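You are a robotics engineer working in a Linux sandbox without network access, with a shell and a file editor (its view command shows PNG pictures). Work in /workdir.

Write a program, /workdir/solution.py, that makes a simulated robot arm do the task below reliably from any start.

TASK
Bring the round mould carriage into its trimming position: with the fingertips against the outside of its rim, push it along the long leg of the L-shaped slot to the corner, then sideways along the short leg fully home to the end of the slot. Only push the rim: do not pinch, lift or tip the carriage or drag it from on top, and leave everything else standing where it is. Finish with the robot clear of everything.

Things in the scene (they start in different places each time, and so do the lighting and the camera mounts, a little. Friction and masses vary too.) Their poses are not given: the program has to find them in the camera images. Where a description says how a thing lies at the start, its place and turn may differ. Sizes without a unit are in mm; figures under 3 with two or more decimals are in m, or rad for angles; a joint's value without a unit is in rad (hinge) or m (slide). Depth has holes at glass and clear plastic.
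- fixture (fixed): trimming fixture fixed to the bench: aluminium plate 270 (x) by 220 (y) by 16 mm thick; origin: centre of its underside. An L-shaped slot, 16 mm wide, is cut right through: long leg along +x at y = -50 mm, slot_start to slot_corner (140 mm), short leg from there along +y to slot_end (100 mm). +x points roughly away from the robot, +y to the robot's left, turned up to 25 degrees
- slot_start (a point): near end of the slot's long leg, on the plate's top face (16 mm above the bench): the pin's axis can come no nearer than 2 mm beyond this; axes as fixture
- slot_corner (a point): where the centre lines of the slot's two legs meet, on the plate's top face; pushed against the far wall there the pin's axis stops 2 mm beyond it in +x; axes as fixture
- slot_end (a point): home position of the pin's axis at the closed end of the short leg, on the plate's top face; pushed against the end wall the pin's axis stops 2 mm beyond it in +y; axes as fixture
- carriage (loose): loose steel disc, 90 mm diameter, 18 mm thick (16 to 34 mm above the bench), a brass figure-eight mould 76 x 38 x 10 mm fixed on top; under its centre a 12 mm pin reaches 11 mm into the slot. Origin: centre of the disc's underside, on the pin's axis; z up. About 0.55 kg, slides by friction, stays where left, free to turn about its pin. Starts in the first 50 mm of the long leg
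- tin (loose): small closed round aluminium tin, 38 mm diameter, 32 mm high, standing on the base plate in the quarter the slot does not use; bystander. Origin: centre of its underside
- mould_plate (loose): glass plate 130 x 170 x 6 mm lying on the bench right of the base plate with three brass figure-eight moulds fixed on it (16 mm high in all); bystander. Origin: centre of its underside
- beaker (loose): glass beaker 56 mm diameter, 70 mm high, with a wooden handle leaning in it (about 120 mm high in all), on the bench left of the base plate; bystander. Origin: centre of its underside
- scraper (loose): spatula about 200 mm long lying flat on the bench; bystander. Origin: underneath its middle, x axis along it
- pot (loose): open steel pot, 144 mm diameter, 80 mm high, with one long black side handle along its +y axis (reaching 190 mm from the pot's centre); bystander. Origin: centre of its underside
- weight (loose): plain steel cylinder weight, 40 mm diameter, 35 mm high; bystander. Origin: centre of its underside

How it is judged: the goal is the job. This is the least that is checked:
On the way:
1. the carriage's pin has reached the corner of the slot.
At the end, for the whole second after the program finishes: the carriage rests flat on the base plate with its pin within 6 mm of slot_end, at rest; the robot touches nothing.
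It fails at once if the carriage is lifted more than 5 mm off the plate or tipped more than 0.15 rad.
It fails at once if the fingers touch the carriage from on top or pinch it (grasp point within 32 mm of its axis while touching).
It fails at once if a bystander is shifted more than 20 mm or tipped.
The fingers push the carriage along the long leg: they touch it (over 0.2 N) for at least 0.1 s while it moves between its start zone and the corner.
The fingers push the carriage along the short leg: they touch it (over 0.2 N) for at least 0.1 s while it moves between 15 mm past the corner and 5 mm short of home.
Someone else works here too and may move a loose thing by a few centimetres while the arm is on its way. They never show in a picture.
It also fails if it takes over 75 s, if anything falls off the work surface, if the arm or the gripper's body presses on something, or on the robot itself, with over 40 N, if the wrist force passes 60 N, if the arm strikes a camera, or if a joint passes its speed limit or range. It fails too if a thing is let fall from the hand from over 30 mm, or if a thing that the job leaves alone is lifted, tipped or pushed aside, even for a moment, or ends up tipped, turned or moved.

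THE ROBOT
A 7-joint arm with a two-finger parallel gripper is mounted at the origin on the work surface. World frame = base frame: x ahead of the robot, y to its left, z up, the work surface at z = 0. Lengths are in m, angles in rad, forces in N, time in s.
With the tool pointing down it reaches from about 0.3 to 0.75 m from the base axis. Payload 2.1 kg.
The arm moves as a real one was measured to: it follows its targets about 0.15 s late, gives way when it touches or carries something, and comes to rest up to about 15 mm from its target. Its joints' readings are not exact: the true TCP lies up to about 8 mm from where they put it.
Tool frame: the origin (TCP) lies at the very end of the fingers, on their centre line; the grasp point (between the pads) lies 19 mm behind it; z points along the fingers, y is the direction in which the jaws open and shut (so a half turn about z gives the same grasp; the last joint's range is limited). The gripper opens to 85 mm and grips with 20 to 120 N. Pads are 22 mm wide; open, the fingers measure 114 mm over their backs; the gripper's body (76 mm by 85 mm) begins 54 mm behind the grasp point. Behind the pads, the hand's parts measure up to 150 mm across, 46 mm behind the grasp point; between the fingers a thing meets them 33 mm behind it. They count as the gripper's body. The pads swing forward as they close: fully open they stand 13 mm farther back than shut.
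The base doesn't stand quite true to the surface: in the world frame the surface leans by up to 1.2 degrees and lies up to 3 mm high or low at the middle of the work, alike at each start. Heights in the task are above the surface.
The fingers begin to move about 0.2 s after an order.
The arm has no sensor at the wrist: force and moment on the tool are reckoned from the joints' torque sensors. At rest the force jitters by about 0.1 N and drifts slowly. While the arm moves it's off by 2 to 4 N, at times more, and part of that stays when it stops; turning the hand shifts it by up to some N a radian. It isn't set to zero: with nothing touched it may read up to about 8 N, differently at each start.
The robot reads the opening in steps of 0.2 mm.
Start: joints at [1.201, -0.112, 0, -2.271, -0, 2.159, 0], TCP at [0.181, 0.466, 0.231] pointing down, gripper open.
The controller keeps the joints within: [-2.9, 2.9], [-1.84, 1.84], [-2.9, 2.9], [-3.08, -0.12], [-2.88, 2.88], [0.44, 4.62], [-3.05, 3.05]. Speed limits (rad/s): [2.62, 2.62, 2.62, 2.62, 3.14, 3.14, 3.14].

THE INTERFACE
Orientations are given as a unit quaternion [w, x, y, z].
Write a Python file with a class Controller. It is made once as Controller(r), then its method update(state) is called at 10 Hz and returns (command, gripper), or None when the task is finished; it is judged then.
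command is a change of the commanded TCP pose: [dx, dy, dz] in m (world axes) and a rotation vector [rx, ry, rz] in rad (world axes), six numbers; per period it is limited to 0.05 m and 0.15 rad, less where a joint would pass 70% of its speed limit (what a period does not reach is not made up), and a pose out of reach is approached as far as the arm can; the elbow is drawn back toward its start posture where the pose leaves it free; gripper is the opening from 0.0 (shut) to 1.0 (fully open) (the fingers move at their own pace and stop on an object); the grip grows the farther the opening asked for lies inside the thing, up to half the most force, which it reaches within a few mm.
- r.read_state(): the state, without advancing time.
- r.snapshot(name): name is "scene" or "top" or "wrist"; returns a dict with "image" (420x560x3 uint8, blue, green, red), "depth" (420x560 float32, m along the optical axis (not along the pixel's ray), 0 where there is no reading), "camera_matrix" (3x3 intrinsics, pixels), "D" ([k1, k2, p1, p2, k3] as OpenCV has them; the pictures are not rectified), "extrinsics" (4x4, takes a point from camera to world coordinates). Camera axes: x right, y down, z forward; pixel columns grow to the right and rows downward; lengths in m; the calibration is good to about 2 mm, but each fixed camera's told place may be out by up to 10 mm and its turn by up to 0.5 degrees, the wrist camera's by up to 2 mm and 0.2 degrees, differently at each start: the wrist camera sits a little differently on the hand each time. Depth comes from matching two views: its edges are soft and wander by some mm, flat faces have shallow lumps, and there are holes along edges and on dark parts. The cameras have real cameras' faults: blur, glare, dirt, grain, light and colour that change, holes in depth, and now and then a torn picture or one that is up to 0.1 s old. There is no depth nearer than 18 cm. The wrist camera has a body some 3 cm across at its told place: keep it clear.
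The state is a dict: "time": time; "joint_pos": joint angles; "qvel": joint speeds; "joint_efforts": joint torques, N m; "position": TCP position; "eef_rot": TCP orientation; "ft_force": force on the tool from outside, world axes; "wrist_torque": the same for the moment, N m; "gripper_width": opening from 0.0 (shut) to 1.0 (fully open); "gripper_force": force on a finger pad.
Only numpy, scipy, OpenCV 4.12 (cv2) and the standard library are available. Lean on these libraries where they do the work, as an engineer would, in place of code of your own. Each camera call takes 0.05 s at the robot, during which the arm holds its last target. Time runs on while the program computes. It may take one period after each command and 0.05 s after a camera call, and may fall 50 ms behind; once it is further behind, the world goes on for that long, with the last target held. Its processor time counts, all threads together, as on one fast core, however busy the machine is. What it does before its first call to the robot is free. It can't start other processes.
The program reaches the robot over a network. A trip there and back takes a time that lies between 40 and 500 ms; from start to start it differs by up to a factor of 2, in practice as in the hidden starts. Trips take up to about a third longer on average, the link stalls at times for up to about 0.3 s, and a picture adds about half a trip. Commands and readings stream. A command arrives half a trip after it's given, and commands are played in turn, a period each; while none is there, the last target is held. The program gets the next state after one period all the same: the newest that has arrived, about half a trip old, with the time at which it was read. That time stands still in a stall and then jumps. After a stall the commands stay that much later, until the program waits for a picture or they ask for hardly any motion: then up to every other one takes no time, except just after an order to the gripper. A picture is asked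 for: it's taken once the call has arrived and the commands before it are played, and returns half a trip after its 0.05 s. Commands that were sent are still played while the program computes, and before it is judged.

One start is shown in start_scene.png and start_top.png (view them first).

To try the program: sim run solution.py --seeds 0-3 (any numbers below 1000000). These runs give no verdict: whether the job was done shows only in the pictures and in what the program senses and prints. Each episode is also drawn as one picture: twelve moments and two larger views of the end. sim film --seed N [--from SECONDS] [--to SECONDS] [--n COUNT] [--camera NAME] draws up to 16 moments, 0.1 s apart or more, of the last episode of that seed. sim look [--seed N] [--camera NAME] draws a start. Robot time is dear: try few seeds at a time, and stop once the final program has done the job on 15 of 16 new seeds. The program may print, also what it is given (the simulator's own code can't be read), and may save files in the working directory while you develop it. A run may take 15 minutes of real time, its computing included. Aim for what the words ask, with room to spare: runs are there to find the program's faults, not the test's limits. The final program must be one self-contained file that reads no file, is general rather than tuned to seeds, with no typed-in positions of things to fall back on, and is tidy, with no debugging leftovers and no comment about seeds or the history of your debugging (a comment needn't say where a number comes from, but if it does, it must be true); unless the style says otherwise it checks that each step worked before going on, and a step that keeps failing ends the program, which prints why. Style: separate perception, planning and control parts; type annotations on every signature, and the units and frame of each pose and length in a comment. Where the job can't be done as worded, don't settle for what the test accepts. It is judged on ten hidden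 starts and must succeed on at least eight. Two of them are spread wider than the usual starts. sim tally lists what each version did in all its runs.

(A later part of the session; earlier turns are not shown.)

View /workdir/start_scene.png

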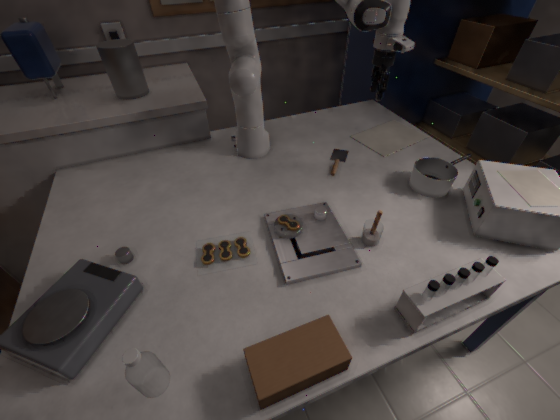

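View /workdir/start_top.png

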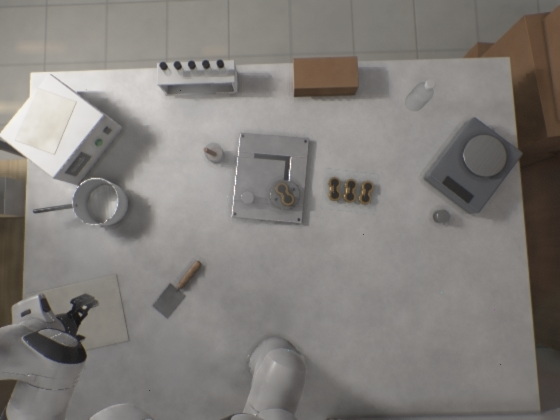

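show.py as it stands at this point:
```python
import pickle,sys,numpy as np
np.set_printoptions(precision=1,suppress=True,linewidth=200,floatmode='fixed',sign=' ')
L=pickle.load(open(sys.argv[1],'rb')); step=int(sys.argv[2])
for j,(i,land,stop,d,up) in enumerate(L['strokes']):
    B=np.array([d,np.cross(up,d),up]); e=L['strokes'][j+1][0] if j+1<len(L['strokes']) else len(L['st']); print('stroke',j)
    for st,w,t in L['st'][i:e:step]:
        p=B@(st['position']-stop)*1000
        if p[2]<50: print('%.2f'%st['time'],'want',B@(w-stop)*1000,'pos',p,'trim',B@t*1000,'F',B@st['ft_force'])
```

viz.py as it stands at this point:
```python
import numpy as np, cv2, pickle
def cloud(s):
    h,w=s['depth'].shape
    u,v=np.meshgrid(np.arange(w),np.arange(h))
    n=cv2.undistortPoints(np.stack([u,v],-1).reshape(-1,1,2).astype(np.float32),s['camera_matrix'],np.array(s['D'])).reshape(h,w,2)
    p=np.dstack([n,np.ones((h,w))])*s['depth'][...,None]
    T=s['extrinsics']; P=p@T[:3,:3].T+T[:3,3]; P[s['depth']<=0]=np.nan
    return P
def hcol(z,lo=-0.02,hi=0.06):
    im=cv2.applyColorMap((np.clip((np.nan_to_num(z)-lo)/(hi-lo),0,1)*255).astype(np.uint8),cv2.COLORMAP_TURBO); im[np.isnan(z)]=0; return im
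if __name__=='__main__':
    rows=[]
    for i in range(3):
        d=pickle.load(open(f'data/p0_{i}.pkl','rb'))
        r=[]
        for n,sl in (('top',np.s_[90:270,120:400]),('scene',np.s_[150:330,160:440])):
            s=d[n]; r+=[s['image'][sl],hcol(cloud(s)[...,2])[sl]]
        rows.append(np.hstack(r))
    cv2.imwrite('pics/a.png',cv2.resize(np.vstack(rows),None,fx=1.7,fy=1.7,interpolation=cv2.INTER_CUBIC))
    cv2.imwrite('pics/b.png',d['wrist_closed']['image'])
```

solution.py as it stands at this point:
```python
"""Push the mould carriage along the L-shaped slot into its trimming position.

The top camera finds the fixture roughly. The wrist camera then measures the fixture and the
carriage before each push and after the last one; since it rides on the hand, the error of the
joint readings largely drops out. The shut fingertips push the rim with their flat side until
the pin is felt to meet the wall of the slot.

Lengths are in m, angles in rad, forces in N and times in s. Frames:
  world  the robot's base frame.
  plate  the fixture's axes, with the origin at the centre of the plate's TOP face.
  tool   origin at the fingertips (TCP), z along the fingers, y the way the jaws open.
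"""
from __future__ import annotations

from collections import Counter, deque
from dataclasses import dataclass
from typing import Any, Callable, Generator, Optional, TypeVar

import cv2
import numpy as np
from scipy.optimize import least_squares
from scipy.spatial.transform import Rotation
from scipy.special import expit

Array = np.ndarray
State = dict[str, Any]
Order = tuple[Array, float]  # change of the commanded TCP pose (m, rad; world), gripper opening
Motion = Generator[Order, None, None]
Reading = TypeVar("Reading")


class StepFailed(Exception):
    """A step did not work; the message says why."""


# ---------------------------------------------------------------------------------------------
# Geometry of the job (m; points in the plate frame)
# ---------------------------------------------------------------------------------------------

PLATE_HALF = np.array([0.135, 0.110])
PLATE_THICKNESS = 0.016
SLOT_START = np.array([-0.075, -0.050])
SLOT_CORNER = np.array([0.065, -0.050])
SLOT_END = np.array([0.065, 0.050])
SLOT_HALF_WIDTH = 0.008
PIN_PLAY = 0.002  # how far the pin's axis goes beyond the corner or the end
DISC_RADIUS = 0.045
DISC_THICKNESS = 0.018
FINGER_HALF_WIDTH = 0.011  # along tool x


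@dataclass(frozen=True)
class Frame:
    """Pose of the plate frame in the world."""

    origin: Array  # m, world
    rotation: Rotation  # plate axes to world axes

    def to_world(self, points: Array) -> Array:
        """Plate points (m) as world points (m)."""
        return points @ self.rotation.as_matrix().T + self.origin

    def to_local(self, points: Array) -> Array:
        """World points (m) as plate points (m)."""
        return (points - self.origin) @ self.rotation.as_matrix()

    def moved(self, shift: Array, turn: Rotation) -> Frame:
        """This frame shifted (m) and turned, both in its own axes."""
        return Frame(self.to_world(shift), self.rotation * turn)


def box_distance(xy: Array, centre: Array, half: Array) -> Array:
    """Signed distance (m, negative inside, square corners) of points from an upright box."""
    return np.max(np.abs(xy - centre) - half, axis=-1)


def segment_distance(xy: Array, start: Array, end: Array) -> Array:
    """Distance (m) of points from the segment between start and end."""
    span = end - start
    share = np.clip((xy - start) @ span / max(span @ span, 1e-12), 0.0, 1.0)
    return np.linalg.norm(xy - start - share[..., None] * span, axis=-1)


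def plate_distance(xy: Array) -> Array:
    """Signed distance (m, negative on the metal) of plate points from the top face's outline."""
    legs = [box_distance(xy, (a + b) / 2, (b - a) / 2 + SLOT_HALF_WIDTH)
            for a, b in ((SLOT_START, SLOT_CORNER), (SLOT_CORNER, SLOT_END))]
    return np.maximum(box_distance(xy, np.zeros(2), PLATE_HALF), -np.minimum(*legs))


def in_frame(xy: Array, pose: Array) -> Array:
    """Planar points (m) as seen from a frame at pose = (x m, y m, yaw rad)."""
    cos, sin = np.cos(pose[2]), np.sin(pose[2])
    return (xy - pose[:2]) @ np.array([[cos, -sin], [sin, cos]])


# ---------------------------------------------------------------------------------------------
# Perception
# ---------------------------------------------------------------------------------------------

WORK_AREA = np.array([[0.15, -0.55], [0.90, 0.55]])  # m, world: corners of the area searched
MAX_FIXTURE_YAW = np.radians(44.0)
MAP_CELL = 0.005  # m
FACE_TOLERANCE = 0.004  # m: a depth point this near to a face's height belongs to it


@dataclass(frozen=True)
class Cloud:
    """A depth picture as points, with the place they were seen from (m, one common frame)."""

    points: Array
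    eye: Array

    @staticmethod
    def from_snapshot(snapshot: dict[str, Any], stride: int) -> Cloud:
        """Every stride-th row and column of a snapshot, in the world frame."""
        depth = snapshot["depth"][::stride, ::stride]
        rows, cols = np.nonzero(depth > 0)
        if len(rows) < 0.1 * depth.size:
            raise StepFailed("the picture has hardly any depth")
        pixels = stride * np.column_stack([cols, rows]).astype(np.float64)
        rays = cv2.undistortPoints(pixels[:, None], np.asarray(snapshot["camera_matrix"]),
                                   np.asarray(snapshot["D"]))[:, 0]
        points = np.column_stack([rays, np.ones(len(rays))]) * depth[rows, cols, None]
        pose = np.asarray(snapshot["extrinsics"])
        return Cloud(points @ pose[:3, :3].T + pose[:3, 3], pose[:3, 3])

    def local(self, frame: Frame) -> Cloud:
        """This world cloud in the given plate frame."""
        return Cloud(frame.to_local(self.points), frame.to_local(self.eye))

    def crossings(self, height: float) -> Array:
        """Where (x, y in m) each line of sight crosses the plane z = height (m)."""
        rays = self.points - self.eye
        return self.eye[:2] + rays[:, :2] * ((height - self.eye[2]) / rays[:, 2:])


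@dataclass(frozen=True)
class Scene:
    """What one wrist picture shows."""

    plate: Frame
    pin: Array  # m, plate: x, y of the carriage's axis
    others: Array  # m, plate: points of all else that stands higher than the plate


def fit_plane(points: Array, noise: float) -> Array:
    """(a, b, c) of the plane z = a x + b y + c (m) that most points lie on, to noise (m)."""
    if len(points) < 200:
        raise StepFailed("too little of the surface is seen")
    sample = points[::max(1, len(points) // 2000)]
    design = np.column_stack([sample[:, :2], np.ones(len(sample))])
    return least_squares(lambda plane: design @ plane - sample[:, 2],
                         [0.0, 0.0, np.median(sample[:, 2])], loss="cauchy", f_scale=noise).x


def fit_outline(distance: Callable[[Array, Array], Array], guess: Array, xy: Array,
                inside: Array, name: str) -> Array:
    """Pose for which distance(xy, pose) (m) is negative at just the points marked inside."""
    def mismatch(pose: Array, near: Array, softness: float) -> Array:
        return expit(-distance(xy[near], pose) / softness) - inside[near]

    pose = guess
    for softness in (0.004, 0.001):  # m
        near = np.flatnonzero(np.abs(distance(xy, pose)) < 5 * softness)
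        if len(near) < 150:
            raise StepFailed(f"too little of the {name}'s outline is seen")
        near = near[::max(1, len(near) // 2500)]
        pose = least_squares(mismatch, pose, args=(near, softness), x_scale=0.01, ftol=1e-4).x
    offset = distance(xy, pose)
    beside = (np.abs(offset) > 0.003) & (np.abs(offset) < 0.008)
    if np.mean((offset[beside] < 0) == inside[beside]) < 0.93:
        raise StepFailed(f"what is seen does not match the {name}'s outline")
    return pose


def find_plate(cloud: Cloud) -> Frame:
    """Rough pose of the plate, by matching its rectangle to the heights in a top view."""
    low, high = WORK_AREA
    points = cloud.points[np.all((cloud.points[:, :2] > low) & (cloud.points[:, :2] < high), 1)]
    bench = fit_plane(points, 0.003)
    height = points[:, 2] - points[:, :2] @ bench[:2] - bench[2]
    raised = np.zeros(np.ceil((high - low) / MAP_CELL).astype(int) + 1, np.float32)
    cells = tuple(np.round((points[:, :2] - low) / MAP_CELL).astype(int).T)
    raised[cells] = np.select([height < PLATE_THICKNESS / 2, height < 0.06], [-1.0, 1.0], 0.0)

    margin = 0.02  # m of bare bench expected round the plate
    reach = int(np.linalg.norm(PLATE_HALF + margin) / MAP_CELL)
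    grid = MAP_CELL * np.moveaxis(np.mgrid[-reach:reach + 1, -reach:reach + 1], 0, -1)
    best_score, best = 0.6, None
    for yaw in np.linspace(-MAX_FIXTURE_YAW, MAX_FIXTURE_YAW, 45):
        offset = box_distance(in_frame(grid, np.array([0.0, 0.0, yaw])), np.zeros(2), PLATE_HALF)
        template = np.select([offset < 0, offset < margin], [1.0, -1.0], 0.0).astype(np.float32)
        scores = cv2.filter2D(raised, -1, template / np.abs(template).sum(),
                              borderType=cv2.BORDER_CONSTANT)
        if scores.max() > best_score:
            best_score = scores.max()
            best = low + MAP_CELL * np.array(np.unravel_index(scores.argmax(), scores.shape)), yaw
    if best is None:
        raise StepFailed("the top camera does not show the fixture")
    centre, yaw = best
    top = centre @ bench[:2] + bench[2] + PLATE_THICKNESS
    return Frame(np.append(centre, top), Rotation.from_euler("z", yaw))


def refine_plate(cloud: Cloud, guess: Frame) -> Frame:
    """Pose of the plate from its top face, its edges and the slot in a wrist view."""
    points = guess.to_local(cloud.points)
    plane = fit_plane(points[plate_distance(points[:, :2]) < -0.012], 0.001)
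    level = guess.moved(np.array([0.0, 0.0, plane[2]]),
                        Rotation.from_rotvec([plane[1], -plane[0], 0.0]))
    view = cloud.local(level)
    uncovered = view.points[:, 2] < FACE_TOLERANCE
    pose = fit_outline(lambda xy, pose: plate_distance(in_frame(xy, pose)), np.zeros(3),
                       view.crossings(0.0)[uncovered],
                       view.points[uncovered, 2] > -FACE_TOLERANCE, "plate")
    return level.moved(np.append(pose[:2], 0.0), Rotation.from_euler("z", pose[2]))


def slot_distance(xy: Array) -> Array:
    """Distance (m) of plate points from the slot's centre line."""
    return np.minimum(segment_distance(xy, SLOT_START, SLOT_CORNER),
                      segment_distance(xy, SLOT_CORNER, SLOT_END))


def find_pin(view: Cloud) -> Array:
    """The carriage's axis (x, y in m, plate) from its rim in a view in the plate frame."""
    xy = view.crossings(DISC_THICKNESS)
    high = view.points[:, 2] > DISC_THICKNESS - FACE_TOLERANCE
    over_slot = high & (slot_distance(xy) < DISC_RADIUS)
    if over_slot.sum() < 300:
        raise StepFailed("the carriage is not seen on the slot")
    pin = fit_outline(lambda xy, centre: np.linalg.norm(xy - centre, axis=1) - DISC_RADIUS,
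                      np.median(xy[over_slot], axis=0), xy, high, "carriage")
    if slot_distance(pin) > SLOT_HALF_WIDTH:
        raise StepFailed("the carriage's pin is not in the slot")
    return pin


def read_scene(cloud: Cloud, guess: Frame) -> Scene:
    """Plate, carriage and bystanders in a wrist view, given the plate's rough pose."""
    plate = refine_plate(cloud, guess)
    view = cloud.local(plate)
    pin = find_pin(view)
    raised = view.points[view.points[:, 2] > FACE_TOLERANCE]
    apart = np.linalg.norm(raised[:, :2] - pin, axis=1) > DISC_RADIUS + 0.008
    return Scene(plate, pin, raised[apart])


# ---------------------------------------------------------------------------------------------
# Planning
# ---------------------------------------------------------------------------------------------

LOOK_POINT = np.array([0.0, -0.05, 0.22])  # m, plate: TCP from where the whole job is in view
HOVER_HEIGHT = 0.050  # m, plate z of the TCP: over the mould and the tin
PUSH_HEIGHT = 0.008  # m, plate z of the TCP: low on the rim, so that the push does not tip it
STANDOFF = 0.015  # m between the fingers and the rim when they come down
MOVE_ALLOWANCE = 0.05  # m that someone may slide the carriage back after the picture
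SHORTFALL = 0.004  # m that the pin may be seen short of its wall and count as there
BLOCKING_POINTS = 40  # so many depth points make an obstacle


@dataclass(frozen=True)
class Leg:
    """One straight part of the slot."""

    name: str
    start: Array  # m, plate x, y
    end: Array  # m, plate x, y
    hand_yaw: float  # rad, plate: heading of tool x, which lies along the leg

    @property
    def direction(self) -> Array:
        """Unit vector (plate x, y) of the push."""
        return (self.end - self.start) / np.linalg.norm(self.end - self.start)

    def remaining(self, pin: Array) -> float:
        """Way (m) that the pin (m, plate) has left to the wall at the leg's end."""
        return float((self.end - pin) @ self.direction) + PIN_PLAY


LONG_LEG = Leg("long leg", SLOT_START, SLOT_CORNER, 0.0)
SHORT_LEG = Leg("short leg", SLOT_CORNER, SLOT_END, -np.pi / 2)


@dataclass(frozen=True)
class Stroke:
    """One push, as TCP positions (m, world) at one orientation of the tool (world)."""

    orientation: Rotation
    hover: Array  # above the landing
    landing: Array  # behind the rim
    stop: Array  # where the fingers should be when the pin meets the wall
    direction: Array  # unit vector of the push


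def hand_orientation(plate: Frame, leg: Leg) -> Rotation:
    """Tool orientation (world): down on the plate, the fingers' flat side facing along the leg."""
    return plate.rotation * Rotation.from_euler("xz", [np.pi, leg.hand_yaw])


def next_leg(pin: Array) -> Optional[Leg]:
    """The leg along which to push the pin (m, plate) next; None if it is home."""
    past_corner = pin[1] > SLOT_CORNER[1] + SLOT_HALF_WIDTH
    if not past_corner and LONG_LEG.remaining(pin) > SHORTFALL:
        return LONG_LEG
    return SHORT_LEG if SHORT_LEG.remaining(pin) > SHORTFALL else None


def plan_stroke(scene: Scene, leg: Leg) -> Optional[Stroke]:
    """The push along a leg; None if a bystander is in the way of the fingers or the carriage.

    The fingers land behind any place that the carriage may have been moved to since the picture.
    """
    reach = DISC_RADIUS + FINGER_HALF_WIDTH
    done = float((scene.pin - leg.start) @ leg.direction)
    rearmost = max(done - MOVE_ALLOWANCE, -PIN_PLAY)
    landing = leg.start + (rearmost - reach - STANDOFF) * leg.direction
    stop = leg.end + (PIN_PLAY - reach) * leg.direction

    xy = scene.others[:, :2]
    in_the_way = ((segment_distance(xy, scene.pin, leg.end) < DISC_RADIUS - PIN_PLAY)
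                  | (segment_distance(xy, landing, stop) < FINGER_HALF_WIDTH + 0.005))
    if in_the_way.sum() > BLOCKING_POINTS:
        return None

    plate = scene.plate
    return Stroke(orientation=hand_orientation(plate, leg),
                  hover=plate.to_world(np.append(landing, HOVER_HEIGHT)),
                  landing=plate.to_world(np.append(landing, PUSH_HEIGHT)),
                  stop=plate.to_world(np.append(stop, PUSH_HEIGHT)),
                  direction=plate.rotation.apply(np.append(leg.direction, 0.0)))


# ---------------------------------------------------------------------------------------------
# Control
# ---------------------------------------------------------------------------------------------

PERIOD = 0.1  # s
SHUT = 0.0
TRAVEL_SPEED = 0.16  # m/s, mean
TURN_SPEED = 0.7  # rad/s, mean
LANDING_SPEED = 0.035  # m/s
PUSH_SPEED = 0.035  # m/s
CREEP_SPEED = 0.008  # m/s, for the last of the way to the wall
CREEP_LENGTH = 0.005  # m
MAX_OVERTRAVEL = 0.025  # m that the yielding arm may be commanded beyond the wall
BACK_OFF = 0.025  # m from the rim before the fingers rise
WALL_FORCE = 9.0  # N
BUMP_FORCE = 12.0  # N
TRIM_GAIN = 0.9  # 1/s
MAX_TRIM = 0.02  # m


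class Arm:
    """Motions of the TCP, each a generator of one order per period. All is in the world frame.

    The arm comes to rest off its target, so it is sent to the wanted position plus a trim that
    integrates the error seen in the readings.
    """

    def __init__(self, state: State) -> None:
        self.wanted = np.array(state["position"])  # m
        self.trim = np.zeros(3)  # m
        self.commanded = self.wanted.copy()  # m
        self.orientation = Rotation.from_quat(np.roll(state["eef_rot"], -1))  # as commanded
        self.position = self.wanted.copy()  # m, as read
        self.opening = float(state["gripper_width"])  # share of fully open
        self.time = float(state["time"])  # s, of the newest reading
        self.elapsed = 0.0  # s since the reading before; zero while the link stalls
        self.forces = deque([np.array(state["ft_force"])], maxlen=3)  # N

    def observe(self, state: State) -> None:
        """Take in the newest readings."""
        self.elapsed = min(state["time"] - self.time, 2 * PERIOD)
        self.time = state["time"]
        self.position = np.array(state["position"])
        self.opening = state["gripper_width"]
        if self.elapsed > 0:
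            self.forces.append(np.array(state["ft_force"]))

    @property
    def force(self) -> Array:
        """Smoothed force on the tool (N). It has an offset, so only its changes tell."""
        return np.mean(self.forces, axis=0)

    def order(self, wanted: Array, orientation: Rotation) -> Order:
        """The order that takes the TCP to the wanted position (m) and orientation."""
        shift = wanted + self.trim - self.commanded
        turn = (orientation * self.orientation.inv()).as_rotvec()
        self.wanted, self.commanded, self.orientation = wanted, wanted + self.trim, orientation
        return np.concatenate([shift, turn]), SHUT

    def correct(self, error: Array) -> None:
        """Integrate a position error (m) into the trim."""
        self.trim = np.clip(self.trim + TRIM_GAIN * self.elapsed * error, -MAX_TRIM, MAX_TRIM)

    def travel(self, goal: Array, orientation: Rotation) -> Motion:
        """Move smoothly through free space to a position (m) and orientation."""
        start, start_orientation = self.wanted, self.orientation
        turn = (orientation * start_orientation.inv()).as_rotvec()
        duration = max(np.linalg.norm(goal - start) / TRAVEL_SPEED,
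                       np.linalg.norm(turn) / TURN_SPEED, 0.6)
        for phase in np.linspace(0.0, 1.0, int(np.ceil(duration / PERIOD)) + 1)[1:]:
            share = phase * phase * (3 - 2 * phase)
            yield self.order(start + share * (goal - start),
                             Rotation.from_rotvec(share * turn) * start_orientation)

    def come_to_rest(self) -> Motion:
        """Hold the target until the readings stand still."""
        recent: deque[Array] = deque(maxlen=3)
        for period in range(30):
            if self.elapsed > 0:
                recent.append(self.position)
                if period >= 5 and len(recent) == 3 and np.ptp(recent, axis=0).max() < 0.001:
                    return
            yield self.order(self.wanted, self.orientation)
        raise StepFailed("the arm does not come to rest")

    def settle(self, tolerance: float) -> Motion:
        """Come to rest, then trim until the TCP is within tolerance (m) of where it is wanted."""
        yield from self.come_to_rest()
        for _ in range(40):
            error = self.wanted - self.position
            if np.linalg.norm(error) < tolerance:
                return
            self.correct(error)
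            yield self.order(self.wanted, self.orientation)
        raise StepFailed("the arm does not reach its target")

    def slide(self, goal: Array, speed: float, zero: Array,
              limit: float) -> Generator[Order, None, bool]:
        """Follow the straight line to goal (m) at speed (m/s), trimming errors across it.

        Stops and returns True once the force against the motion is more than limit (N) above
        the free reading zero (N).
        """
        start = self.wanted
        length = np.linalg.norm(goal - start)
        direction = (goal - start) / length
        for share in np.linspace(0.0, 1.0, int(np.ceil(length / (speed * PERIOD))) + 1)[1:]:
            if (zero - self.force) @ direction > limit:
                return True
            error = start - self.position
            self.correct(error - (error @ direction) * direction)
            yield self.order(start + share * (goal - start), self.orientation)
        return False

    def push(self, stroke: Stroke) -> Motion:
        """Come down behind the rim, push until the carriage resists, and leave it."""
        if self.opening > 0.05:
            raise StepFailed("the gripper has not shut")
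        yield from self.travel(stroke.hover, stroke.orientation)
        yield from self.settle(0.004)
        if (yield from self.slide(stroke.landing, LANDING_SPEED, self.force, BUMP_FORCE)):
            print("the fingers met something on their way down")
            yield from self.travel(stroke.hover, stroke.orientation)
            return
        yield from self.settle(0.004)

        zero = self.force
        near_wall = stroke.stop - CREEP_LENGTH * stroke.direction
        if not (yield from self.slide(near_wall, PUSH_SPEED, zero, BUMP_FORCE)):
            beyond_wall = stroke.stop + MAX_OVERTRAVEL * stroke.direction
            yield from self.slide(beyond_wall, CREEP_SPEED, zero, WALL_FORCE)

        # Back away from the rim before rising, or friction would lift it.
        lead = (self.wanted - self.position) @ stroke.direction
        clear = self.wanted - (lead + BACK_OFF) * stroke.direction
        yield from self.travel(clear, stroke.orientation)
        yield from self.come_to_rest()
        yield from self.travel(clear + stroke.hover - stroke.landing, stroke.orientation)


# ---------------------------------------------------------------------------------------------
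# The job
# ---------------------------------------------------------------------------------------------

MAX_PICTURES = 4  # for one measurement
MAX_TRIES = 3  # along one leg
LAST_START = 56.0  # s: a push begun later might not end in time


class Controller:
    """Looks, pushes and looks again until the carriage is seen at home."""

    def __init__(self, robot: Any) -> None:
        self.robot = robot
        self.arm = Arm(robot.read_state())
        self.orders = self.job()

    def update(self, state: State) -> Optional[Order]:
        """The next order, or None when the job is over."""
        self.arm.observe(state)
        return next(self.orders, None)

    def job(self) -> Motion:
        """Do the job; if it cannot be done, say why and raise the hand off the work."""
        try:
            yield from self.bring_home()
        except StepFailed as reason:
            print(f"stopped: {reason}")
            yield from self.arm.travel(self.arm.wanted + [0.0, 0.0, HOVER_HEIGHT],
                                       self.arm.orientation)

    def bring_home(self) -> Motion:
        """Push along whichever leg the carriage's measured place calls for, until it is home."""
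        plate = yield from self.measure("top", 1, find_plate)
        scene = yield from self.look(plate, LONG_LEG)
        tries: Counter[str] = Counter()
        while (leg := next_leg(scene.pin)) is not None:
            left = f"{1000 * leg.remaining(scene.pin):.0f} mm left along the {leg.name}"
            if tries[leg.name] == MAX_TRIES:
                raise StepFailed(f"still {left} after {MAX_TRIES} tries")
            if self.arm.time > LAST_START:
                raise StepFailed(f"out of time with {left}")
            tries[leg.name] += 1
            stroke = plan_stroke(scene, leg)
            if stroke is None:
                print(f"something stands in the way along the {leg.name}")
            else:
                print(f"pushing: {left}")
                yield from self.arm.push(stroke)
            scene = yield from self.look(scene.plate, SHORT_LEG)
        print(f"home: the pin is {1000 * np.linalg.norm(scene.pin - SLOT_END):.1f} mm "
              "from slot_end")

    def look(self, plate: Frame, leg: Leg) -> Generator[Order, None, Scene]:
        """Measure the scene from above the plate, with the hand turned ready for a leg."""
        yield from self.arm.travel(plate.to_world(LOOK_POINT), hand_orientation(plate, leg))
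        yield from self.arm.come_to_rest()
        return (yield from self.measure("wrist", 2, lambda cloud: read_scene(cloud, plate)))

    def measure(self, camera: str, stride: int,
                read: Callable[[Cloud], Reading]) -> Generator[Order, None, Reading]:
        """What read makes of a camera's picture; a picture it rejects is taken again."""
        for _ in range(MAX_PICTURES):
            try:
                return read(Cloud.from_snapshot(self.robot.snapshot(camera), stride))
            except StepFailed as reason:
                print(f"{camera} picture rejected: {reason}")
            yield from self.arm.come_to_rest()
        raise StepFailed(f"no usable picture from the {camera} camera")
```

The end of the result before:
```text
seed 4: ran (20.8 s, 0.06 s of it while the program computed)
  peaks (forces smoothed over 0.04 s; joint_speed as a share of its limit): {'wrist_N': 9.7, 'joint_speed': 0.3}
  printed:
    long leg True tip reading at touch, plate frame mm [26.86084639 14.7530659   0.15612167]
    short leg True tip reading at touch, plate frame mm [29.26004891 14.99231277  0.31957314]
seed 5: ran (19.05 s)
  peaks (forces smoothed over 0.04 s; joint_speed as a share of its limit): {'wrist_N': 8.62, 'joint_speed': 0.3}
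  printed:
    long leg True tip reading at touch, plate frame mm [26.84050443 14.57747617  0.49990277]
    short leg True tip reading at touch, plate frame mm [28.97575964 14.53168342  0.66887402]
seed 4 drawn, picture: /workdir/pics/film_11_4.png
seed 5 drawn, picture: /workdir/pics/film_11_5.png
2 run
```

```bash
cd /workdir; cat solution.py dbg_tail.py > dbg.py; sim run dbg.py --seeds 10-15
cat > summ.py <<'E'
import pickle,sys,glob,numpy as np
import solution as S
np.set_printoptions(precision=1,suppress=True,linewidth=200,floatmode='fixed',sign=' ')
for f in sorted(glob.glob('data/r_*')):
    L=pickle.load(open(f,'rb')); print(f)
    top=S.Cloud.from_snapshot(L['snap'][0][1],1); g=S.find_plate(top); v=top.local(g).points
    m=(v[:,2]>.012)&(v[:,2]<.05)&(S.slot_distance(v[:,:2])<.05); t=(v[:,2]>.02)&(v[:,2]<.05)&(v[:,1]>.01)&(v[:,1]<.12)&(abs(v[:,0])<.14)
    print('  top pin',v[m,:2].mean(0)*1000,'tin',v[t,:2].mean(0)*1000)
    for n,x in L['snap'][1:]:
        sc=S.read_scene(S.Cloud.from_snapshot(x,2),g); o=sc.others; leg=S.next_leg(sc.pin)
        t=(o[:,2]>.028)&(o[:,2]<.04)&(o[:,1]>.01)&(o[:,1]<.12)&(abs(o[:,0])<.14)
        near=np.sort(S.segment_distance(o[:,:2],sc.pin,leg.end))[[0,10,40]]*1000 if leg else None
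        print('  pin',sc.pin*1000,'tin',o[t,:2].mean(0)*1000,'nearest to sweep',near)
    for j,(i,land,stop,d,up) in enumerate(L['strokes']):
        B=np.array([d,np.cross(up,d),up]); e=L['strokes'][j+1][0] if j+1<len(L['strokes']) else len(L['st'])
        P=np.array([B@(st['position']-stop)*1000 for st,w,t in L['st'][i:e]]); low=np.flatnonzero(P[:,2]<10); k=low[P[low,0].argmax()]
        Q=P[low[0]+6:k]; print('  stroke: land err',P[low[0]][:2]-(B@(land-stop)*1000)[:2],'lat',Q[:,1].min().round(1),Q[:,1].max().round(1),'z',P[low,2].min().round(1),Q[:,2].max().round(1),'stop',P[k,0].round(1),'min gap rising',(P[k,0]-P[k:][(P[k:,2]>3)&(P[k:,2]<22),0].max()).round(1))
E
python3 summ.py
```

```text
seed 10: ran (42.43 s, 0.08 s of it while the program computed)
  peaks (forces smoothed over 0.04 s; joint_speed as a share of its limit): {'wrist_N': 10.09, 'joint_speed': 0.32}
  printed:
      pin [-49.3 -49.7] plate [ 519.  -117.3   18.2] [ -0.4   0.3 -15.2]
    something stands in the way along the long leg
      pin [-48.5 -51. ] plate [ 514.8 -116.5   18.2] [ -0.4   0.5 -15.5]
    pushing: 115 mm left along the long leg
      pin [ 66.4 -48.3] plate [ 515.1 -116.8   18.1] [ -0.4   0.4 -15.4]
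    pushing: 100 mm left along the short leg
      pin [64.5 51.2] plate [ 515.  -116.9   18.2] [ -0.2   0.4 -15.4]
    home: the pin is 1.3 mm from slot_end
    data/r_519_-117.pkl
seed 11: ran (41.78 s, 0.07 s of it while the program computed)
  peaks (forces smoothed over 0.04 s; joint_speed as a share of its limit): {'wrist_N': 13.01, 'joint_speed': 0.33}
  printed:
      pin [-65.6 -49.7] plate [599.5 -72.3  18.1] [ -0.2   0.2 -21. ]
    something stands in the way along the long leg
      pin [-65.1 -50.6] plate [596.8 -75.3  17.7] [ -0.3   0.2 -21.2]
    pushing: 132 mm left along the long leg
      pin [ 66.7 -48.9] plate [596.5 -75.3  17.7] [ -0.2   0.1 -21. ]
    pushing: 101 mm left along the short leg
      pin [65.7 50.2] plate [596.9 -75.2  17.8] [ -0.2   0.1 -21.1]
    home: the pin is 0.7 mm from slot_end
    data/r_599_-72.pkl
seed 12: ran (42.01 s, 0.07 s of it while the program computed)
  peaks (forces smoothed over 0.04 s; joint_speed as a share of its limit): {'wrist_N': 12.25, 'joint_speed': 0.33}
  printed:
      pin [-56.7 -50. ] plate [587.1  61.2  19.2] [ -0.1   0.2 -13.9]
    something stands in the way along the long leg
      pin [-56.8 -50.6] plate [585.9  61.2  19.2] [ -0.    0.3 -13.9]
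    pushing: 124 mm left along the long leg
      pin [ 66.9 -52.5] plate [585.7  61.   19.2] [ -0.1   0.3 -13.9]
    pushing: 104 mm left along the short leg
      pin [66.1 51.5] plate [585.8  61.1  19.2] [  0.    0.3 -13.9]
    home: the pin is 1.9 mm from slot_end
    data/r_587_61.pkl
seed 13: ran (44.13 s, 0.09 s of it while the program computed)
  peaks (forces smoothed over 0.04 s; joint_speed as a share of its limit): {'wrist_N': 12.73, 'joint_speed': 0.33}
  printed:
      pin [-69.4 -50.5] plate [625.3 126.   17.7] [  0.1   0.3 -10. ]
    something stands in the way along the long leg
      pin [-68.9 -50.5] plate [625.5 123.6  17.7] [  0.2   0.2 -10. ]
    pushing: 136 mm left along the long leg
      pin [ 67.4 -51.8] plate [625.  123.3  17.7] [  0.2   0.1 -10. ]
    pushing: 104 mm left along the short leg
      pin [66.  52.1] plate [625.4 123.5  17.8] [  0.2   0.1 -10. ]
    home: the pin is 2.3 mm from slot_end
    data/r_625_125.pkl
seed 14: ran (35.63 s)
  peaks (forces smoothed over 0.04 s; joint_speed as a share of its limit): {'wrist_N': 10.26, 'joint_speed': 0.33}
  printed:
      pin [-42.9 -49.7] plate [519.5  51.7  19.4] [-0.   0.2 18.9]
    pushing: 110 mm left along the long leg
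      pin [ 67.1 -48.5] plate [518.5  49.3  19.2] [ 0.1  0.3 18.8]
    pushing: 101 mm left along the short leg
      pin [63.1 51.6] plate [518.3  49.3  19.3] [ 0.2  0.3 18.9]
    home: the pin is 2.5 mm from slot_end
    data/r_519_51.pkl
seed 15: ran (35.8 s, 0.07 s of it while the program computed)
  peaks (forces smoothed over 0.04 s; joint_speed as a share of its limit): {'wrist_N': 11.19, 'joint_speed': 0.32}
  printed:
      pin [-45.8 -50.1] plate [532.2 -17.6  21.1] [ -0.3   0.  -20.4]
    pushing: 113 mm left along the long leg
      pin [ 66.8 -51.3] plate [529.1 -15.9  20.8] [ -0.4   0.3 -20.1]
    pushing: 103 mm left along the short leg
      pin [66.  50.6] plate [529.3 -15.6  20.8] [ -0.3   0.3 -20.4]
    home: the pin is 1.1 mm from slot_end
    data/r_532_-17.pkl
seed 10 drawn, picture: /workdir/pics/film_17_10.png
seed 11 drawn, picture: /workdir/pics/film_17_11.png
seed 12 drawn, picture: /workdir/pics/film_17_12.png
seed 13 drawn, picture: /workdir/pics/film_17_13.png
seed 14 drawn, picture: /workdir/pics/film_17_14.png
seed 15 drawn, picture: /workdir/pics/film_17_15.png
6 run
data/r_519_-117.pkl
  top pin [-51.9 -50.0] tin [-75.4  76.9]
  pin [-49.3 -49.7] tin [-74.4  78.6] nearest to sweep [  0.1  12.8  29.7]
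  pin [-48.5 -51.0] tin [-73.3  75.7] nearest to sweep [  16.2   67.9  113.3]
  pin [ 66.4 -48.3] tin [-73.1  77.0] nearest to sweep [  53.7   73.4  123.4]
  pin [ 64.6  51.2] tin [-73.7  77.9] nearest to sweep None
  stroke: land err [-2.9 -0.9] lat -1.2 -0.2 z -7.7 3.4 stop 1.1 min gap rising 13.3
  stroke: land err [ 1.1  3.5] lat -4.7 0.9 z -2.8 0.2 stop 3.7 min gap rising 26.1
data/r_519_51.pkl
  top pin [-49.4 -49.4] tin [-75.9  69.8]
  pin [-42.9 -49.7] tin [-73.3  68.8] nearest to sweep [  2.7  17.9  48.2]
  pin [ 67.1 -48.6] tin [-73.0  68.1] nearest to sweep [  56.0   91.8  121.7]
  pin [ 63.1  51.6] tin [-72.7  68.4] nearest to sweep None
  stroke: land err [-2.5  0.7] lat -2.3 0.7 z -5.9 3.1 stop -2.1 min gap rising 11.9
  stroke: land err [ 1.6  2.8] lat -6.0 0.5 z -2.0 1.6 stop 4.2 min gap rising 26.8
data/r_524_203.pkl
  top pin [-34.9 -54.8] tin [-70.8  67.8]
  pin [-31.7 -49.7] tin [-68.4  77.0] nearest to sweep [  9.7  19.8  47.6]
  pin [ 66.5 -51.6] tin [-67.3  76.5] nearest to sweep [  53.2   70.5  116.9]
  pin [ 66.0  50.7] tin [-66.7  76.3] nearest to sweep None
  stroke: land err [-2.4 -1.0] lat -0.8 1.0 z -2.6 3.1 stop -3.5 min gap rising 2.8
  stroke: land err [ 0.1  2.9] lat -1.9 0.9 z -0.9 1.5 stop 2.1 min gap rising 8.4
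data/r_532_-17.pkl
  top pin [-50.0 -49.5] tin [-71.6  81.5]
  pin [-45.8 -50.1] tin [-72.9  78.0] nearest to sweep [  1.6  12.5  71.6]
  pin [ 66.8 -51.3] tin [-72.9  78.2] nearest to sweep [  61.8  100.8  123.3]
  pin [ 66.0  50.5] tin [-73.1  78.1] nearest to sweep None
  stroke: land err [-2.2 -1.4] lat -1.2 1.1 z -7.2 3.3 stop -2.5 min gap rising 11.9
  stroke: land err [ 0.1  2.9] lat -1.6 0.9 z -2.2 1.2 stop 1.7 min gap rising 22.5
data/r_584_51.pkl
  top pin [-38.2 -53.7] tin [-75.9  74.1]
  pin [-35.3 -49.6] tin [-71.3  77.3] nearest to sweep [ 12.4  22.5  83.2]
  pin [ 66.9 -51.8] tin [-70.7  77.3] nearest to sweep [  53.7   78.0  120.8]
  pin [ 65.5  51.1] tin [-70.7  77.2] nearest to sweep None
  stroke: land err [-2.1 -2.1] lat -1.9 1.8 z -2.4 3.1 stop -3.4 min gap rising 3.4
  stroke: land err [ 0.1  2.5] lat -2.9 0.8 z -0.8 1.4 stop 2.7 min gap rising 8.6
data/r_587_61.pkl
  top pin [-61.8 -56.8] tin [-69.5  71.2]
  pin [-56.7 -50.0] tin [-62.8  75.9] nearest to sweep [  1.2  10.9  26.0]
  pin [-56.8 -50.6] tin [-61.8  75.7] nearest to sweep [   4.2   66.0  108.0]
  pin [ 66.9 -52.5] tin [-62.4  76.1] nearest to sweep [  54.0   71.3  111.8]
  pin [ 66.1  51.6] tin [-61.9  75.9] nearest to sweep None
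  stroke: land err [-2.7 -0.9] lat -0.9 1.8 z -8.0 3.1 stop -0.9 min gap rising 12.6
  stroke: land err [ 0.2  2.5] lat -2.2 0.5 z -3.0 1.4 stop 1.2 min gap rising 23.5
data/r_599_-72.pkl
  top pin [-65.7 -53.5] tin [-64.7  65.7]
  pin [-65.6 -49.7] tin [-61.3  69.5] nearest to sweep [  1.5   7.6  31.2]
  pin [-65.1 -50.6] tin [-60.5  69.6] nearest to sweep [   2.3   52.7  101.9]
  pin [ 66.6 -48.9] tin [-60.1  69.2] nearest to sweep [  55.5   95.6  109.6]
  pin [ 65.7  50.2] tin [-61.0  69.2] nearest to sweep None
  stroke: land err [-3.1 -0.5] lat -0.6 0.7 z -8.2 3.1 stop -2.3 min gap rising 11.8
  stroke: land err [ 0.4  2.8] lat -1.6 0.3 z -1.8 0.6 stop 3.2 min gap rising 25.7
data/r_625_125.pkl
  top pin [-74.2 -54.4] tin [-65.8  72.8]
  pin [-69.4 -50.5] tin [-61.6  78.4] nearest to sweep [  0.4  15.5  37.6]
  pin [-68.9 -50.5] tin [-62.0  79.3] nearest to sweep [   0.2   64.7  112.1]
  pin [ 67.4 -51.8] tin [-61.4  76.8] nearest to sweep [  56.5   93.4  113.0]
  pin [ 66.0  52.0] tin [-62.4  79.3] nearest to sweep None
  stroke: land err [-3.3 -1.4] lat -1.7 1.9 z -7.3 3.2 stop -2.8 min gap rising 15.3
  stroke: land err [ 0.3  2.5] lat -2.7 0.9 z -4.3 1.0 stop 1.4 min gap rising 24.2
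```

```bash
cd /workdir; python3 show.py data/r_599_-72.pkl 1 | awk '/stroke 1/{exit}1' | tail -32; cat > t3.py <<'E'
import pickle,numpy as np,cv2, solution as S
from viz import *
ims=[]
for f in ('r_599_-72','r_587_61'):
    L=pickle.load(open(f'data/{f}.pkl','rb')); g=S.find_plate(S.Cloud.from_snapshot(L['snap'][0][1],1)); x=L['snap'][1][1]
    sc=S.read_scene(S.Cloud.from_snapshot(x,2),g); P=sc.plate.to_local(cloud(x)); im=hcol(P[...,2])
    m=(P[...,2]>.004)&(np.linalg.norm(P[...,:2]-sc.pin,axis=-1)>.053)&(S.segment_distance(P[...,:2],sc.pin,S.SLOT_CORNER)<.043)
    im[m]=255; ims.append(im); print(np.percentile(P[m][:,2],[0,25,50,75,100]))
cv2.imwrite('pics/a.png',cv2.resize(np.hstack(ims),None,fx=1.6,fy=1.6,interpolation=0))
E
python3 t3.py
```

View /workdir/pics/a.png

```text
20.07 want [ 13.2   0.0   0.0] pos [-2.5 -0.5 -0.3] trim [ 2.9 -0.1 -1.1] F [-14.1   2.1   0.7]
20.18 want [13.9  0.0 -0.0] pos [-2.5 -0.5 -0.3] trim [ 2.9 -0.0 -1.1] F [-14.4   2.2   0.6]
20.27 want [14.7 -0.0 -0.0] pos [-2.4 -0.5 -0.3] trim [ 2.9  0.0 -1.1] F [-15.0   2.6   0.5]
20.34 want [15.5  0.0 -0.0] pos [-2.4 -0.5 -0.2] trim [ 2.9  0.0 -1.1] F [-15.6   2.5   0.3]
20.48 want [16.3 -0.0 -0.0] pos [-2.4 -0.5 -0.2] trim [ 2.9  0.1 -1.1] F [-16.1   2.1   0.4]
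20.57 want [13.1 -0.0  0.0] pos [-2.4 -0.5 -0.2] trim [ 2.9  0.1 -1.1] F [-16.5   2.1   1.1]
20.68 want [ 5.0 -0.0 -0.0] pos [-2.3 -0.5 -0.2] trim [ 2.9  0.1 -1.1] F [-17.6   2.1   1.1]
20.77 want [-5.5 -0.0  0.0] pos [-2.3 -0.5 -0.1] trim [ 2.9  0.1 -1.1] F [-17.9   2.1   1.3]
20.88 want [-16.0  -0.0  -0.0] pos [-2.3 -0.5 -0.1] trim [ 2.9  0.1 -1.1] F [-18.4   1.8   1.9]
20.98 want [-24.1  -0.0  -0.0] pos [-2.4 -0.5 -0.1] trim [ 2.9  0.1 -1.1] F [-17.7   1.6   1.8]
21.07 want [-27.4  -0.0  -0.0] pos [-2.7 -0.5 -0.3] trim [ 2.9  0.1 -1.1] F [-14.8   1.5   3.5]
21.18 want [-27.4  -0.0  -0.0] pos [-3.4 -0.3 -0.8] trim [ 2.9  0.1 -1.1] F [-6.8  2.6 -0.9]
21.27 want [-27.4  -0.0  -0.0] pos [-5.9 -0.0 -3.9] trim [ 2.9  0.1 -1.1] F [-4.2  2.3 -1.3]
21.38 want [-27.4  -0.0  -0.0] pos [-13.1   0.2  -8.2] trim [ 2.9  0.1 -1.1] F [-5.5  2.0 -1.9]
21.47 want [-27.4  -0.0  -0.0] pos [-16.6   0.2  -7.8] trim [ 2.9  0.1 -1.1] F [-4.9  2.4 -2.7]
21.57 want [-27.4  -0.0  -0.0] pos [-22.2   0.1  -6.4] trim [ 2.9  0.1 -1.1] F [-7.1  1.9 -2.2]
21.68 want [-27.4  -0.0  -0.0] pos [-23.6   0.1  -4.7] trim [ 2.9  0.1 -1.1] F [-7.7  2.5 -2.8]
21.77 want [-27.4  -0.0  -0.0] pos [-23.7   0.1  -4.2] trim [ 2.9  0.1 -1.1] F [-7.4  3.1 -2.7]
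21.88 want [-27.4  -0.0   3.1] pos [-23.8   0.0  -4.3] trim [ 2.9  0.1 -1.1] F [-7.6  3.0 -2.8]
21.98 want [-27.4  -0.0  10.9] pos [-23.9   0.0  -4.4] trim [ 2.9  0.1 -1.1] F [-7.6  2.9 -2.7]
22.07 want [-27.4  -0.0  21.0] pos [-23.9   0.0  -4.4] trim [ 2.9  0.1 -1.1] F [-7.5  2.9 -2.8]
22.18 want [-27.4  -0.0  31.1] pos [-23.9   0.0  -4.4] trim [ 2.9  0.1 -1.1] F [-7.5  3.0 -2.7]
22.28 want [-27.4  -0.0  38.9] pos [-23.6   0.1  -3.9] trim [ 2.9  0.1 -1.1] F [-7.9  3.5 -3.6]
22.38 want [-27.4  -0.0  42.0] pos [-22.0   0.4  -0.8] trim [ 2.9  0.1 -1.1] F [-6.7  2.5 -3.3]
22.48 want [-27.3  -0.0  42.9] pos [-18.1   1.1   7.0] trim [ 2.9  0.1 -1.1] F [-5.4  4.7 -3.2]
22.57 want [-27.0  -0.0  45.6] pos [-14.1   1.7  17.9] trim [ 2.9  0.1 -1.1] F [-5.6  1.9 -2.1]
22.67 want [-26.6  -0.0  49.9] pos [-13.5   1.9  27.9] trim [ 2.9  0.1 -1.1] F [-5.9  2.7 -2.4]
22.77 want [-26.1  -0.0  55.6] pos [-14.6   1.7  36.7] trim [ 2.9  0.1 -1.1] F [-5.9  3.7 -1.5]
22.88 want [-25.4  -0.0  62.6] pos [-16.1   1.5  39.9] trim [ 2.9  0.1 -1.1] F [-5.5  2.5 -1.7]
22.98 want [-24.6  -0.0  70.7] pos [-16.7   1.4  40.0] trim [ 2.9  0.1 -1.1] F [-4.8  2.0 -2.4]
23.07 want [-23.7  -0.0  79.7] pos [-16.6   1.4  40.6] trim [ 2.9  0.1 -1.1] F [-5.6  1.2 -2.9]
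23.18 want [-22.8  -0.0  89.4] pos [-16.4   1.4  44.2] trim [ 2.9  0.1 -1.1] F [-5.0  1.8 -2.6]
[0.00412313 0.01077722 0.03240061 0.12263344 0.19762001]
[0.00419489 0.01330661 0.03625346 0.14787684 0.19909367]
```

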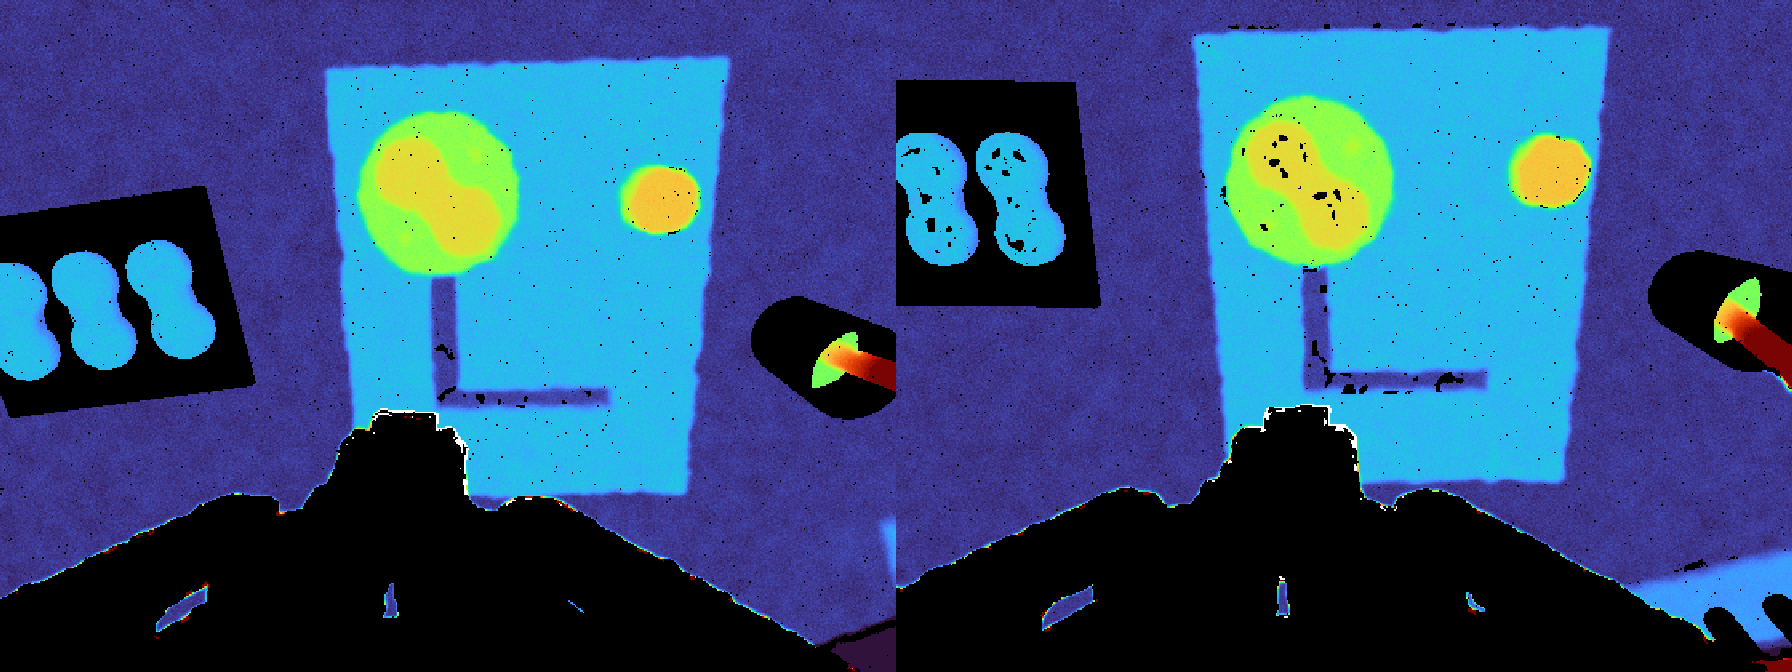

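```bash
cd /workdir; python3 - <<'E'
s=open('solution.py').read()
def rep(a,b):
    global s
    assert s.count(a)==1,a
    s=s.replace(a,b)
rep("""        rows, cols = np.nonzero(depth > 0)
""","""        # Depth is smeared along the rim of a large hole, such as the one the fingers make.
        kernel = np.ones((5, 5), np.uint8)
        large_holes = cv2.morphologyEx((~(depth > 0)).astype(np.uint8), cv2.MORPH_OPEN, kernel)
        rows, cols = np.nonzero((depth > 0) & (cv2.dilate(large_holes, kernel, iterations=2) == 0))
""")
rep("""        # Back away from the rim before rising, or friction would lift it.
        lead = (self.wanted - self.position) @ stroke.direction
        clear = self.wanted - (lead + BACK_OFF) * stroke.direction
        yield from self.travel(clear, stroke.orientation)
        yield from self.come_to_rest()
        yield from self.travel(clear + stroke.hover - stroke.landing, stroke.orientation)
""","""        yield from self.withdraw(stroke)

    def withdraw(self, stroke: Stroke) -> Motion:
        \"\"\"Unload the rim, so that friction cannot lift it; then back away and rise.\"\"\"
        lead = (self.commanded - self.position) @ stroke.direction
        yield from self.travel(self.wanted - (lead + UNLOAD) * stroke.direction, self.orientation)
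        # The way back slopes upward because the fingertips sag when the arm reverses.
        rise = stroke.hover - stroke.landing
        yield from self.travel(self.wanted - BACK_OFF * stroke.direction + rise / 3,
                               self.orientation)
        yield from self.travel(self.wanted + 2 * rise / 3, self.orientation)
""")
rep("WALL_FORCE)\n\n        yield from self.withdraw","WALL_FORCE)\n        yield from self.withdraw")
rep("BACK_OFF = 0.025  # m from the rim before the fingers rise\n","UNLOAD = 0.003  # m that the target is put behind the fingers to take the force off the rim\nBACK_OFF = 0.028  # m from the rim before the fingers rise\n")
open('solution.py','w').write(s)
E
python3 summ.py | grep -E "nearest to sweep \[" ; mkdir -p old; mv data/r_* old/; cat solution.py dbg_tail.py > dbg.py; sim run dbg.py --seeds 20-23; python3 summ.py
```

```text
  pin [-49.3 -49.7] tin [-74.5  78.6] nearest to sweep [ 112.5  113.0  115.0]
  pin [-48.5 -51.0] tin [-73.3  75.7] nearest to sweep [ 112.0  113.2  115.4]
  pin [ 66.4 -48.3] tin [-73.1  77.0] nearest to sweep [ 122.9  123.5  125.2]
  pin [-43.0 -49.7] tin [-73.4  68.8] nearest to sweep [ 103.4  104.4  106.7]
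  pin [ 67.1 -48.6] tin [-73.0  68.1] nearest to sweep [ 120.7  121.4  123.0]
  pin [-31.8 -49.7] tin [-68.5  77.0] nearest to sweep [ 113.2  114.2  116.2]
  pin [ 66.5 -51.6] tin [-67.3  76.5] nearest to sweep [ 116.6  117.4  119.3]
  pin [-45.9 -50.1] tin [-73.6  78.1] nearest to sweep [ 114.1  114.8  115.9]
  pin [ 66.8 -51.3] tin [-72.9  78.2] nearest to sweep [ 122.5  123.0  124.7]
  pin [-35.3 -49.6] tin [-71.4  77.4] nearest to sweep [ 114.6  115.3  116.8]
  pin [ 66.9 -51.8] tin [-70.7  77.3] nearest to sweep [ 119.2  120.2  122.2]
  pin [-56.8 -50.0] tin [-62.9  75.9] nearest to sweep [ 108.4  109.1  110.2]
  pin [-56.8 -50.6] tin [-61.8  75.7] nearest to sweep [ 107.4  109.0  111.5]
  pin [ 66.9 -52.5] tin [-62.4  76.1] nearest to sweep [ 110.7  111.5  113.3]
  pin [-65.8 -49.6] tin [-62.0  69.7] nearest to sweep [ 101.4  102.0  103.6]
  pin [-65.1 -50.6] tin [-60.5  69.6] nearest to sweep [ 101.5  102.4  104.4]
  pin [ 66.6 -48.9] tin [-60.1  69.2] nearest to sweep [ 108.4  108.9  110.7]
  pin [-69.4 -50.5] tin [-62.2  78.6] nearest to sweep [ 110.2  111.3  113.6]
  pin [-68.9 -50.5] tin [-62.0  79.3] nearest to sweep [  53.8  111.8  114.5]
  pin [ 67.4 -51.8] tin [-61.4  76.8] nearest to sweep [ 111.8  112.6  114.2]
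seed 20: ran (38.86 s, 0.08 s of it while the program computed)
  peaks (forces smoothed over 0.04 s; joint_speed as a share of its limit): {'wrist_N': 11.02, 'joint_speed': 0.32}
  printed:
      pin [-54.1 -49.8] plate [630.7 -86.6  18.2] [-0.3  0.2  2.7]
    pushing: 121 mm left along the long leg
      pin [ 66.8 -49. ] plate [629.  -87.4  18.2] [-0.3  0.3  2.6]
    pushing: 101 mm left along the short leg
      pin [63.1 51.5] plate [629.2 -87.4  18.3] [-0.1  0.3  2.7]
    home: the pin is 2.5 mm from slot_end
    data/r_630_-86.pkl
seed 21: ran (37.48 s, 0.07 s of it while the program computed)
  peaks (forces smoothed over 0.04 s; joint_speed as a share of its limit): {'wrist_N': 11.53, 'joint_speed': 0.32}
  printed:
      pin [-43.7 -50. ] plate [523.5 -61.3  20.6] [ -0.1   0.2 -18.1]
    pushing: 111 mm left along the long leg
      pin [ 66.2 -51.9] plate [523.4 -61.7  20.4] [ -0.2   0.1 -18. ]
    pushing: 104 mm left along the short leg
      pin [65.9 50.3] plate [523.4 -61.8  20.5] [ -0.1   0.1 -18. ]
    home: the pin is 1.0 mm from slot_end
    data/r_523_-61.pkl
seed 22: ran (36.21 s, 0.07 s of it while the program computed)
  peaks (forces smoothed over 0.04 s; joint_speed as a share of its limit): {'wrist_N': 8.69, 'joint_speed': 0.32}
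  printed:
      pin [-51.9 -49.5] plate [582.7 -16.5  18.4] [0.  0.3 9. ]
    pushing: 119 mm left along the long leg
      pin [ 66.6 -49.6] plate [581.9 -17.8  18.3] [0.1 0.3 9.1]
    pushing: 102 mm left along the short leg
      pin [62.4 50.6] plate [582.3 -18.2  18.5] [0.1 0.2 9.1]
    home: the pin is 2.7 mm from slot_end
    data/r_582_-16.pkl
seed 23: ran (36.58 s, 0.08 s of it while the program computed)
  peaks (forces smoothed over 0.04 s; joint_speed as a share of its limit): {'wrist_N': 11.3, 'joint_speed': 0.32}
  printed:
      pin [-38.9 -50. ] plate [534.9  10.8  21.9] [0.  0.2 1.4]
    pushing: 106 mm left along the long leg
      pin [ 66.6 -49.6] plate [533.7   9.   21.6] [-0.1  0.2  1.5]
    pushing: 102 mm left along the short leg
      pin [63.6 50.6] plate [533.8   9.   21.7] [-0.1  0.2  1.5]
    home: the pin is 1.5 mm from slot_end
    data/r_534_10.pkl
seed 20 drawn, picture: /workdir/pics/film_21_20.png
seed 21 drawn, picture: /workdir/pics/film_21_21.png
seed 22 drawn, picture: /workdir/pics/film_21_22.png
seed 23 drawn, picture: /workdir/pics/film_21_23.png
4 run
data/r_523_-61.pkl
  top pin [-44.9 -51.5] tin [-61.6  66.4]
  pin [-43.7 -50.0] tin [-60.9  71.0] nearest to sweep [ 105.0  106.2  107.7]
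  pin [ 66.2 -52.0] tin [-59.9  70.1] nearest to sweep [ 107.6  108.8  111.1]
  pin [ 66.0  50.3] tin [-60.4  70.7] nearest to sweep None
  stroke: land err [-2.4 -1.3] lat -1.2 0.2 z -2.8 3.4 stop -1.6 min gap rising 16.8
  stroke: land err [ 0.4  2.9] lat -0.9 0.5 z -1.0 1.9 stop 0.7 min gap rising 29.5
data/r_534_10.pkl
  top pin [-39.2 -51.2] tin [-58.3  64.9]
  pin [-38.9 -50.0] tin [-60.4  65.3] nearest to sweep [  98.7   99.7  102.2]
  pin [ 66.6 -49.6] tin [-59.1  65.4] nearest to sweep [ 106.8  107.4  109.1]
  pin [ 63.6  50.6] tin [-59.3  65.2] nearest to sweep None
  stroke: land err [-2.5 -0.2] lat -1.2 -0.0 z -3.5 3.3 stop -2.2 min gap rising 22.0
  stroke: land err [ 0.9  1.9] lat -5.0 -0.0 z -3.7 0.9 stop 3.1 min gap rising 13.6
data/r_582_-16.pkl
  top pin [-49.4 -48.0] tin [-85.5  67.9]
  pin [-51.9 -49.5] tin [-83.8  68.1] nearest to sweep [ 103.7  104.5  106.3]
  pin [ 66.6 -49.6] tin [-82.6  67.7] nearest to sweep [ 130.1  131.4  133.0]
  pin [ 62.4  50.5] tin [-83.4  68.1] nearest to sweep None
  stroke: land err [-3.2  0.3] lat -1.8 0.6 z -2.8 3.1 stop -2.0 min gap rising 24.4
  stroke: land err [ 1.5  3.0] lat -6.6 0.4 z -4.0 0.4 stop 2.5 min gap rising 11.6
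data/r_630_-86.pkl
  top pin [-53.3 -47.8] tin [-68.3  68.7]
  pin [-54.1 -49.8] tin [-68.1  64.8] nearest to sweep [  98.3   98.8  100.5]
  pin [ 66.7 -49.0] tin [-67.0  64.7] nearest to sweep [ 114.8  115.6  117.4]
  pin [ 63.1  51.5] tin [-67.0  65.3] nearest to sweep None
  stroke: land err [-3.4  1.4] lat -1.4 1.1 z -3.2 2.9 stop -1.7 min gap rising 14.5
  stroke: land err [ 2.5  2.8] lat -7.6 1.0 z -3.9 1.4 stop 2.7 min gap rising 13.0
```

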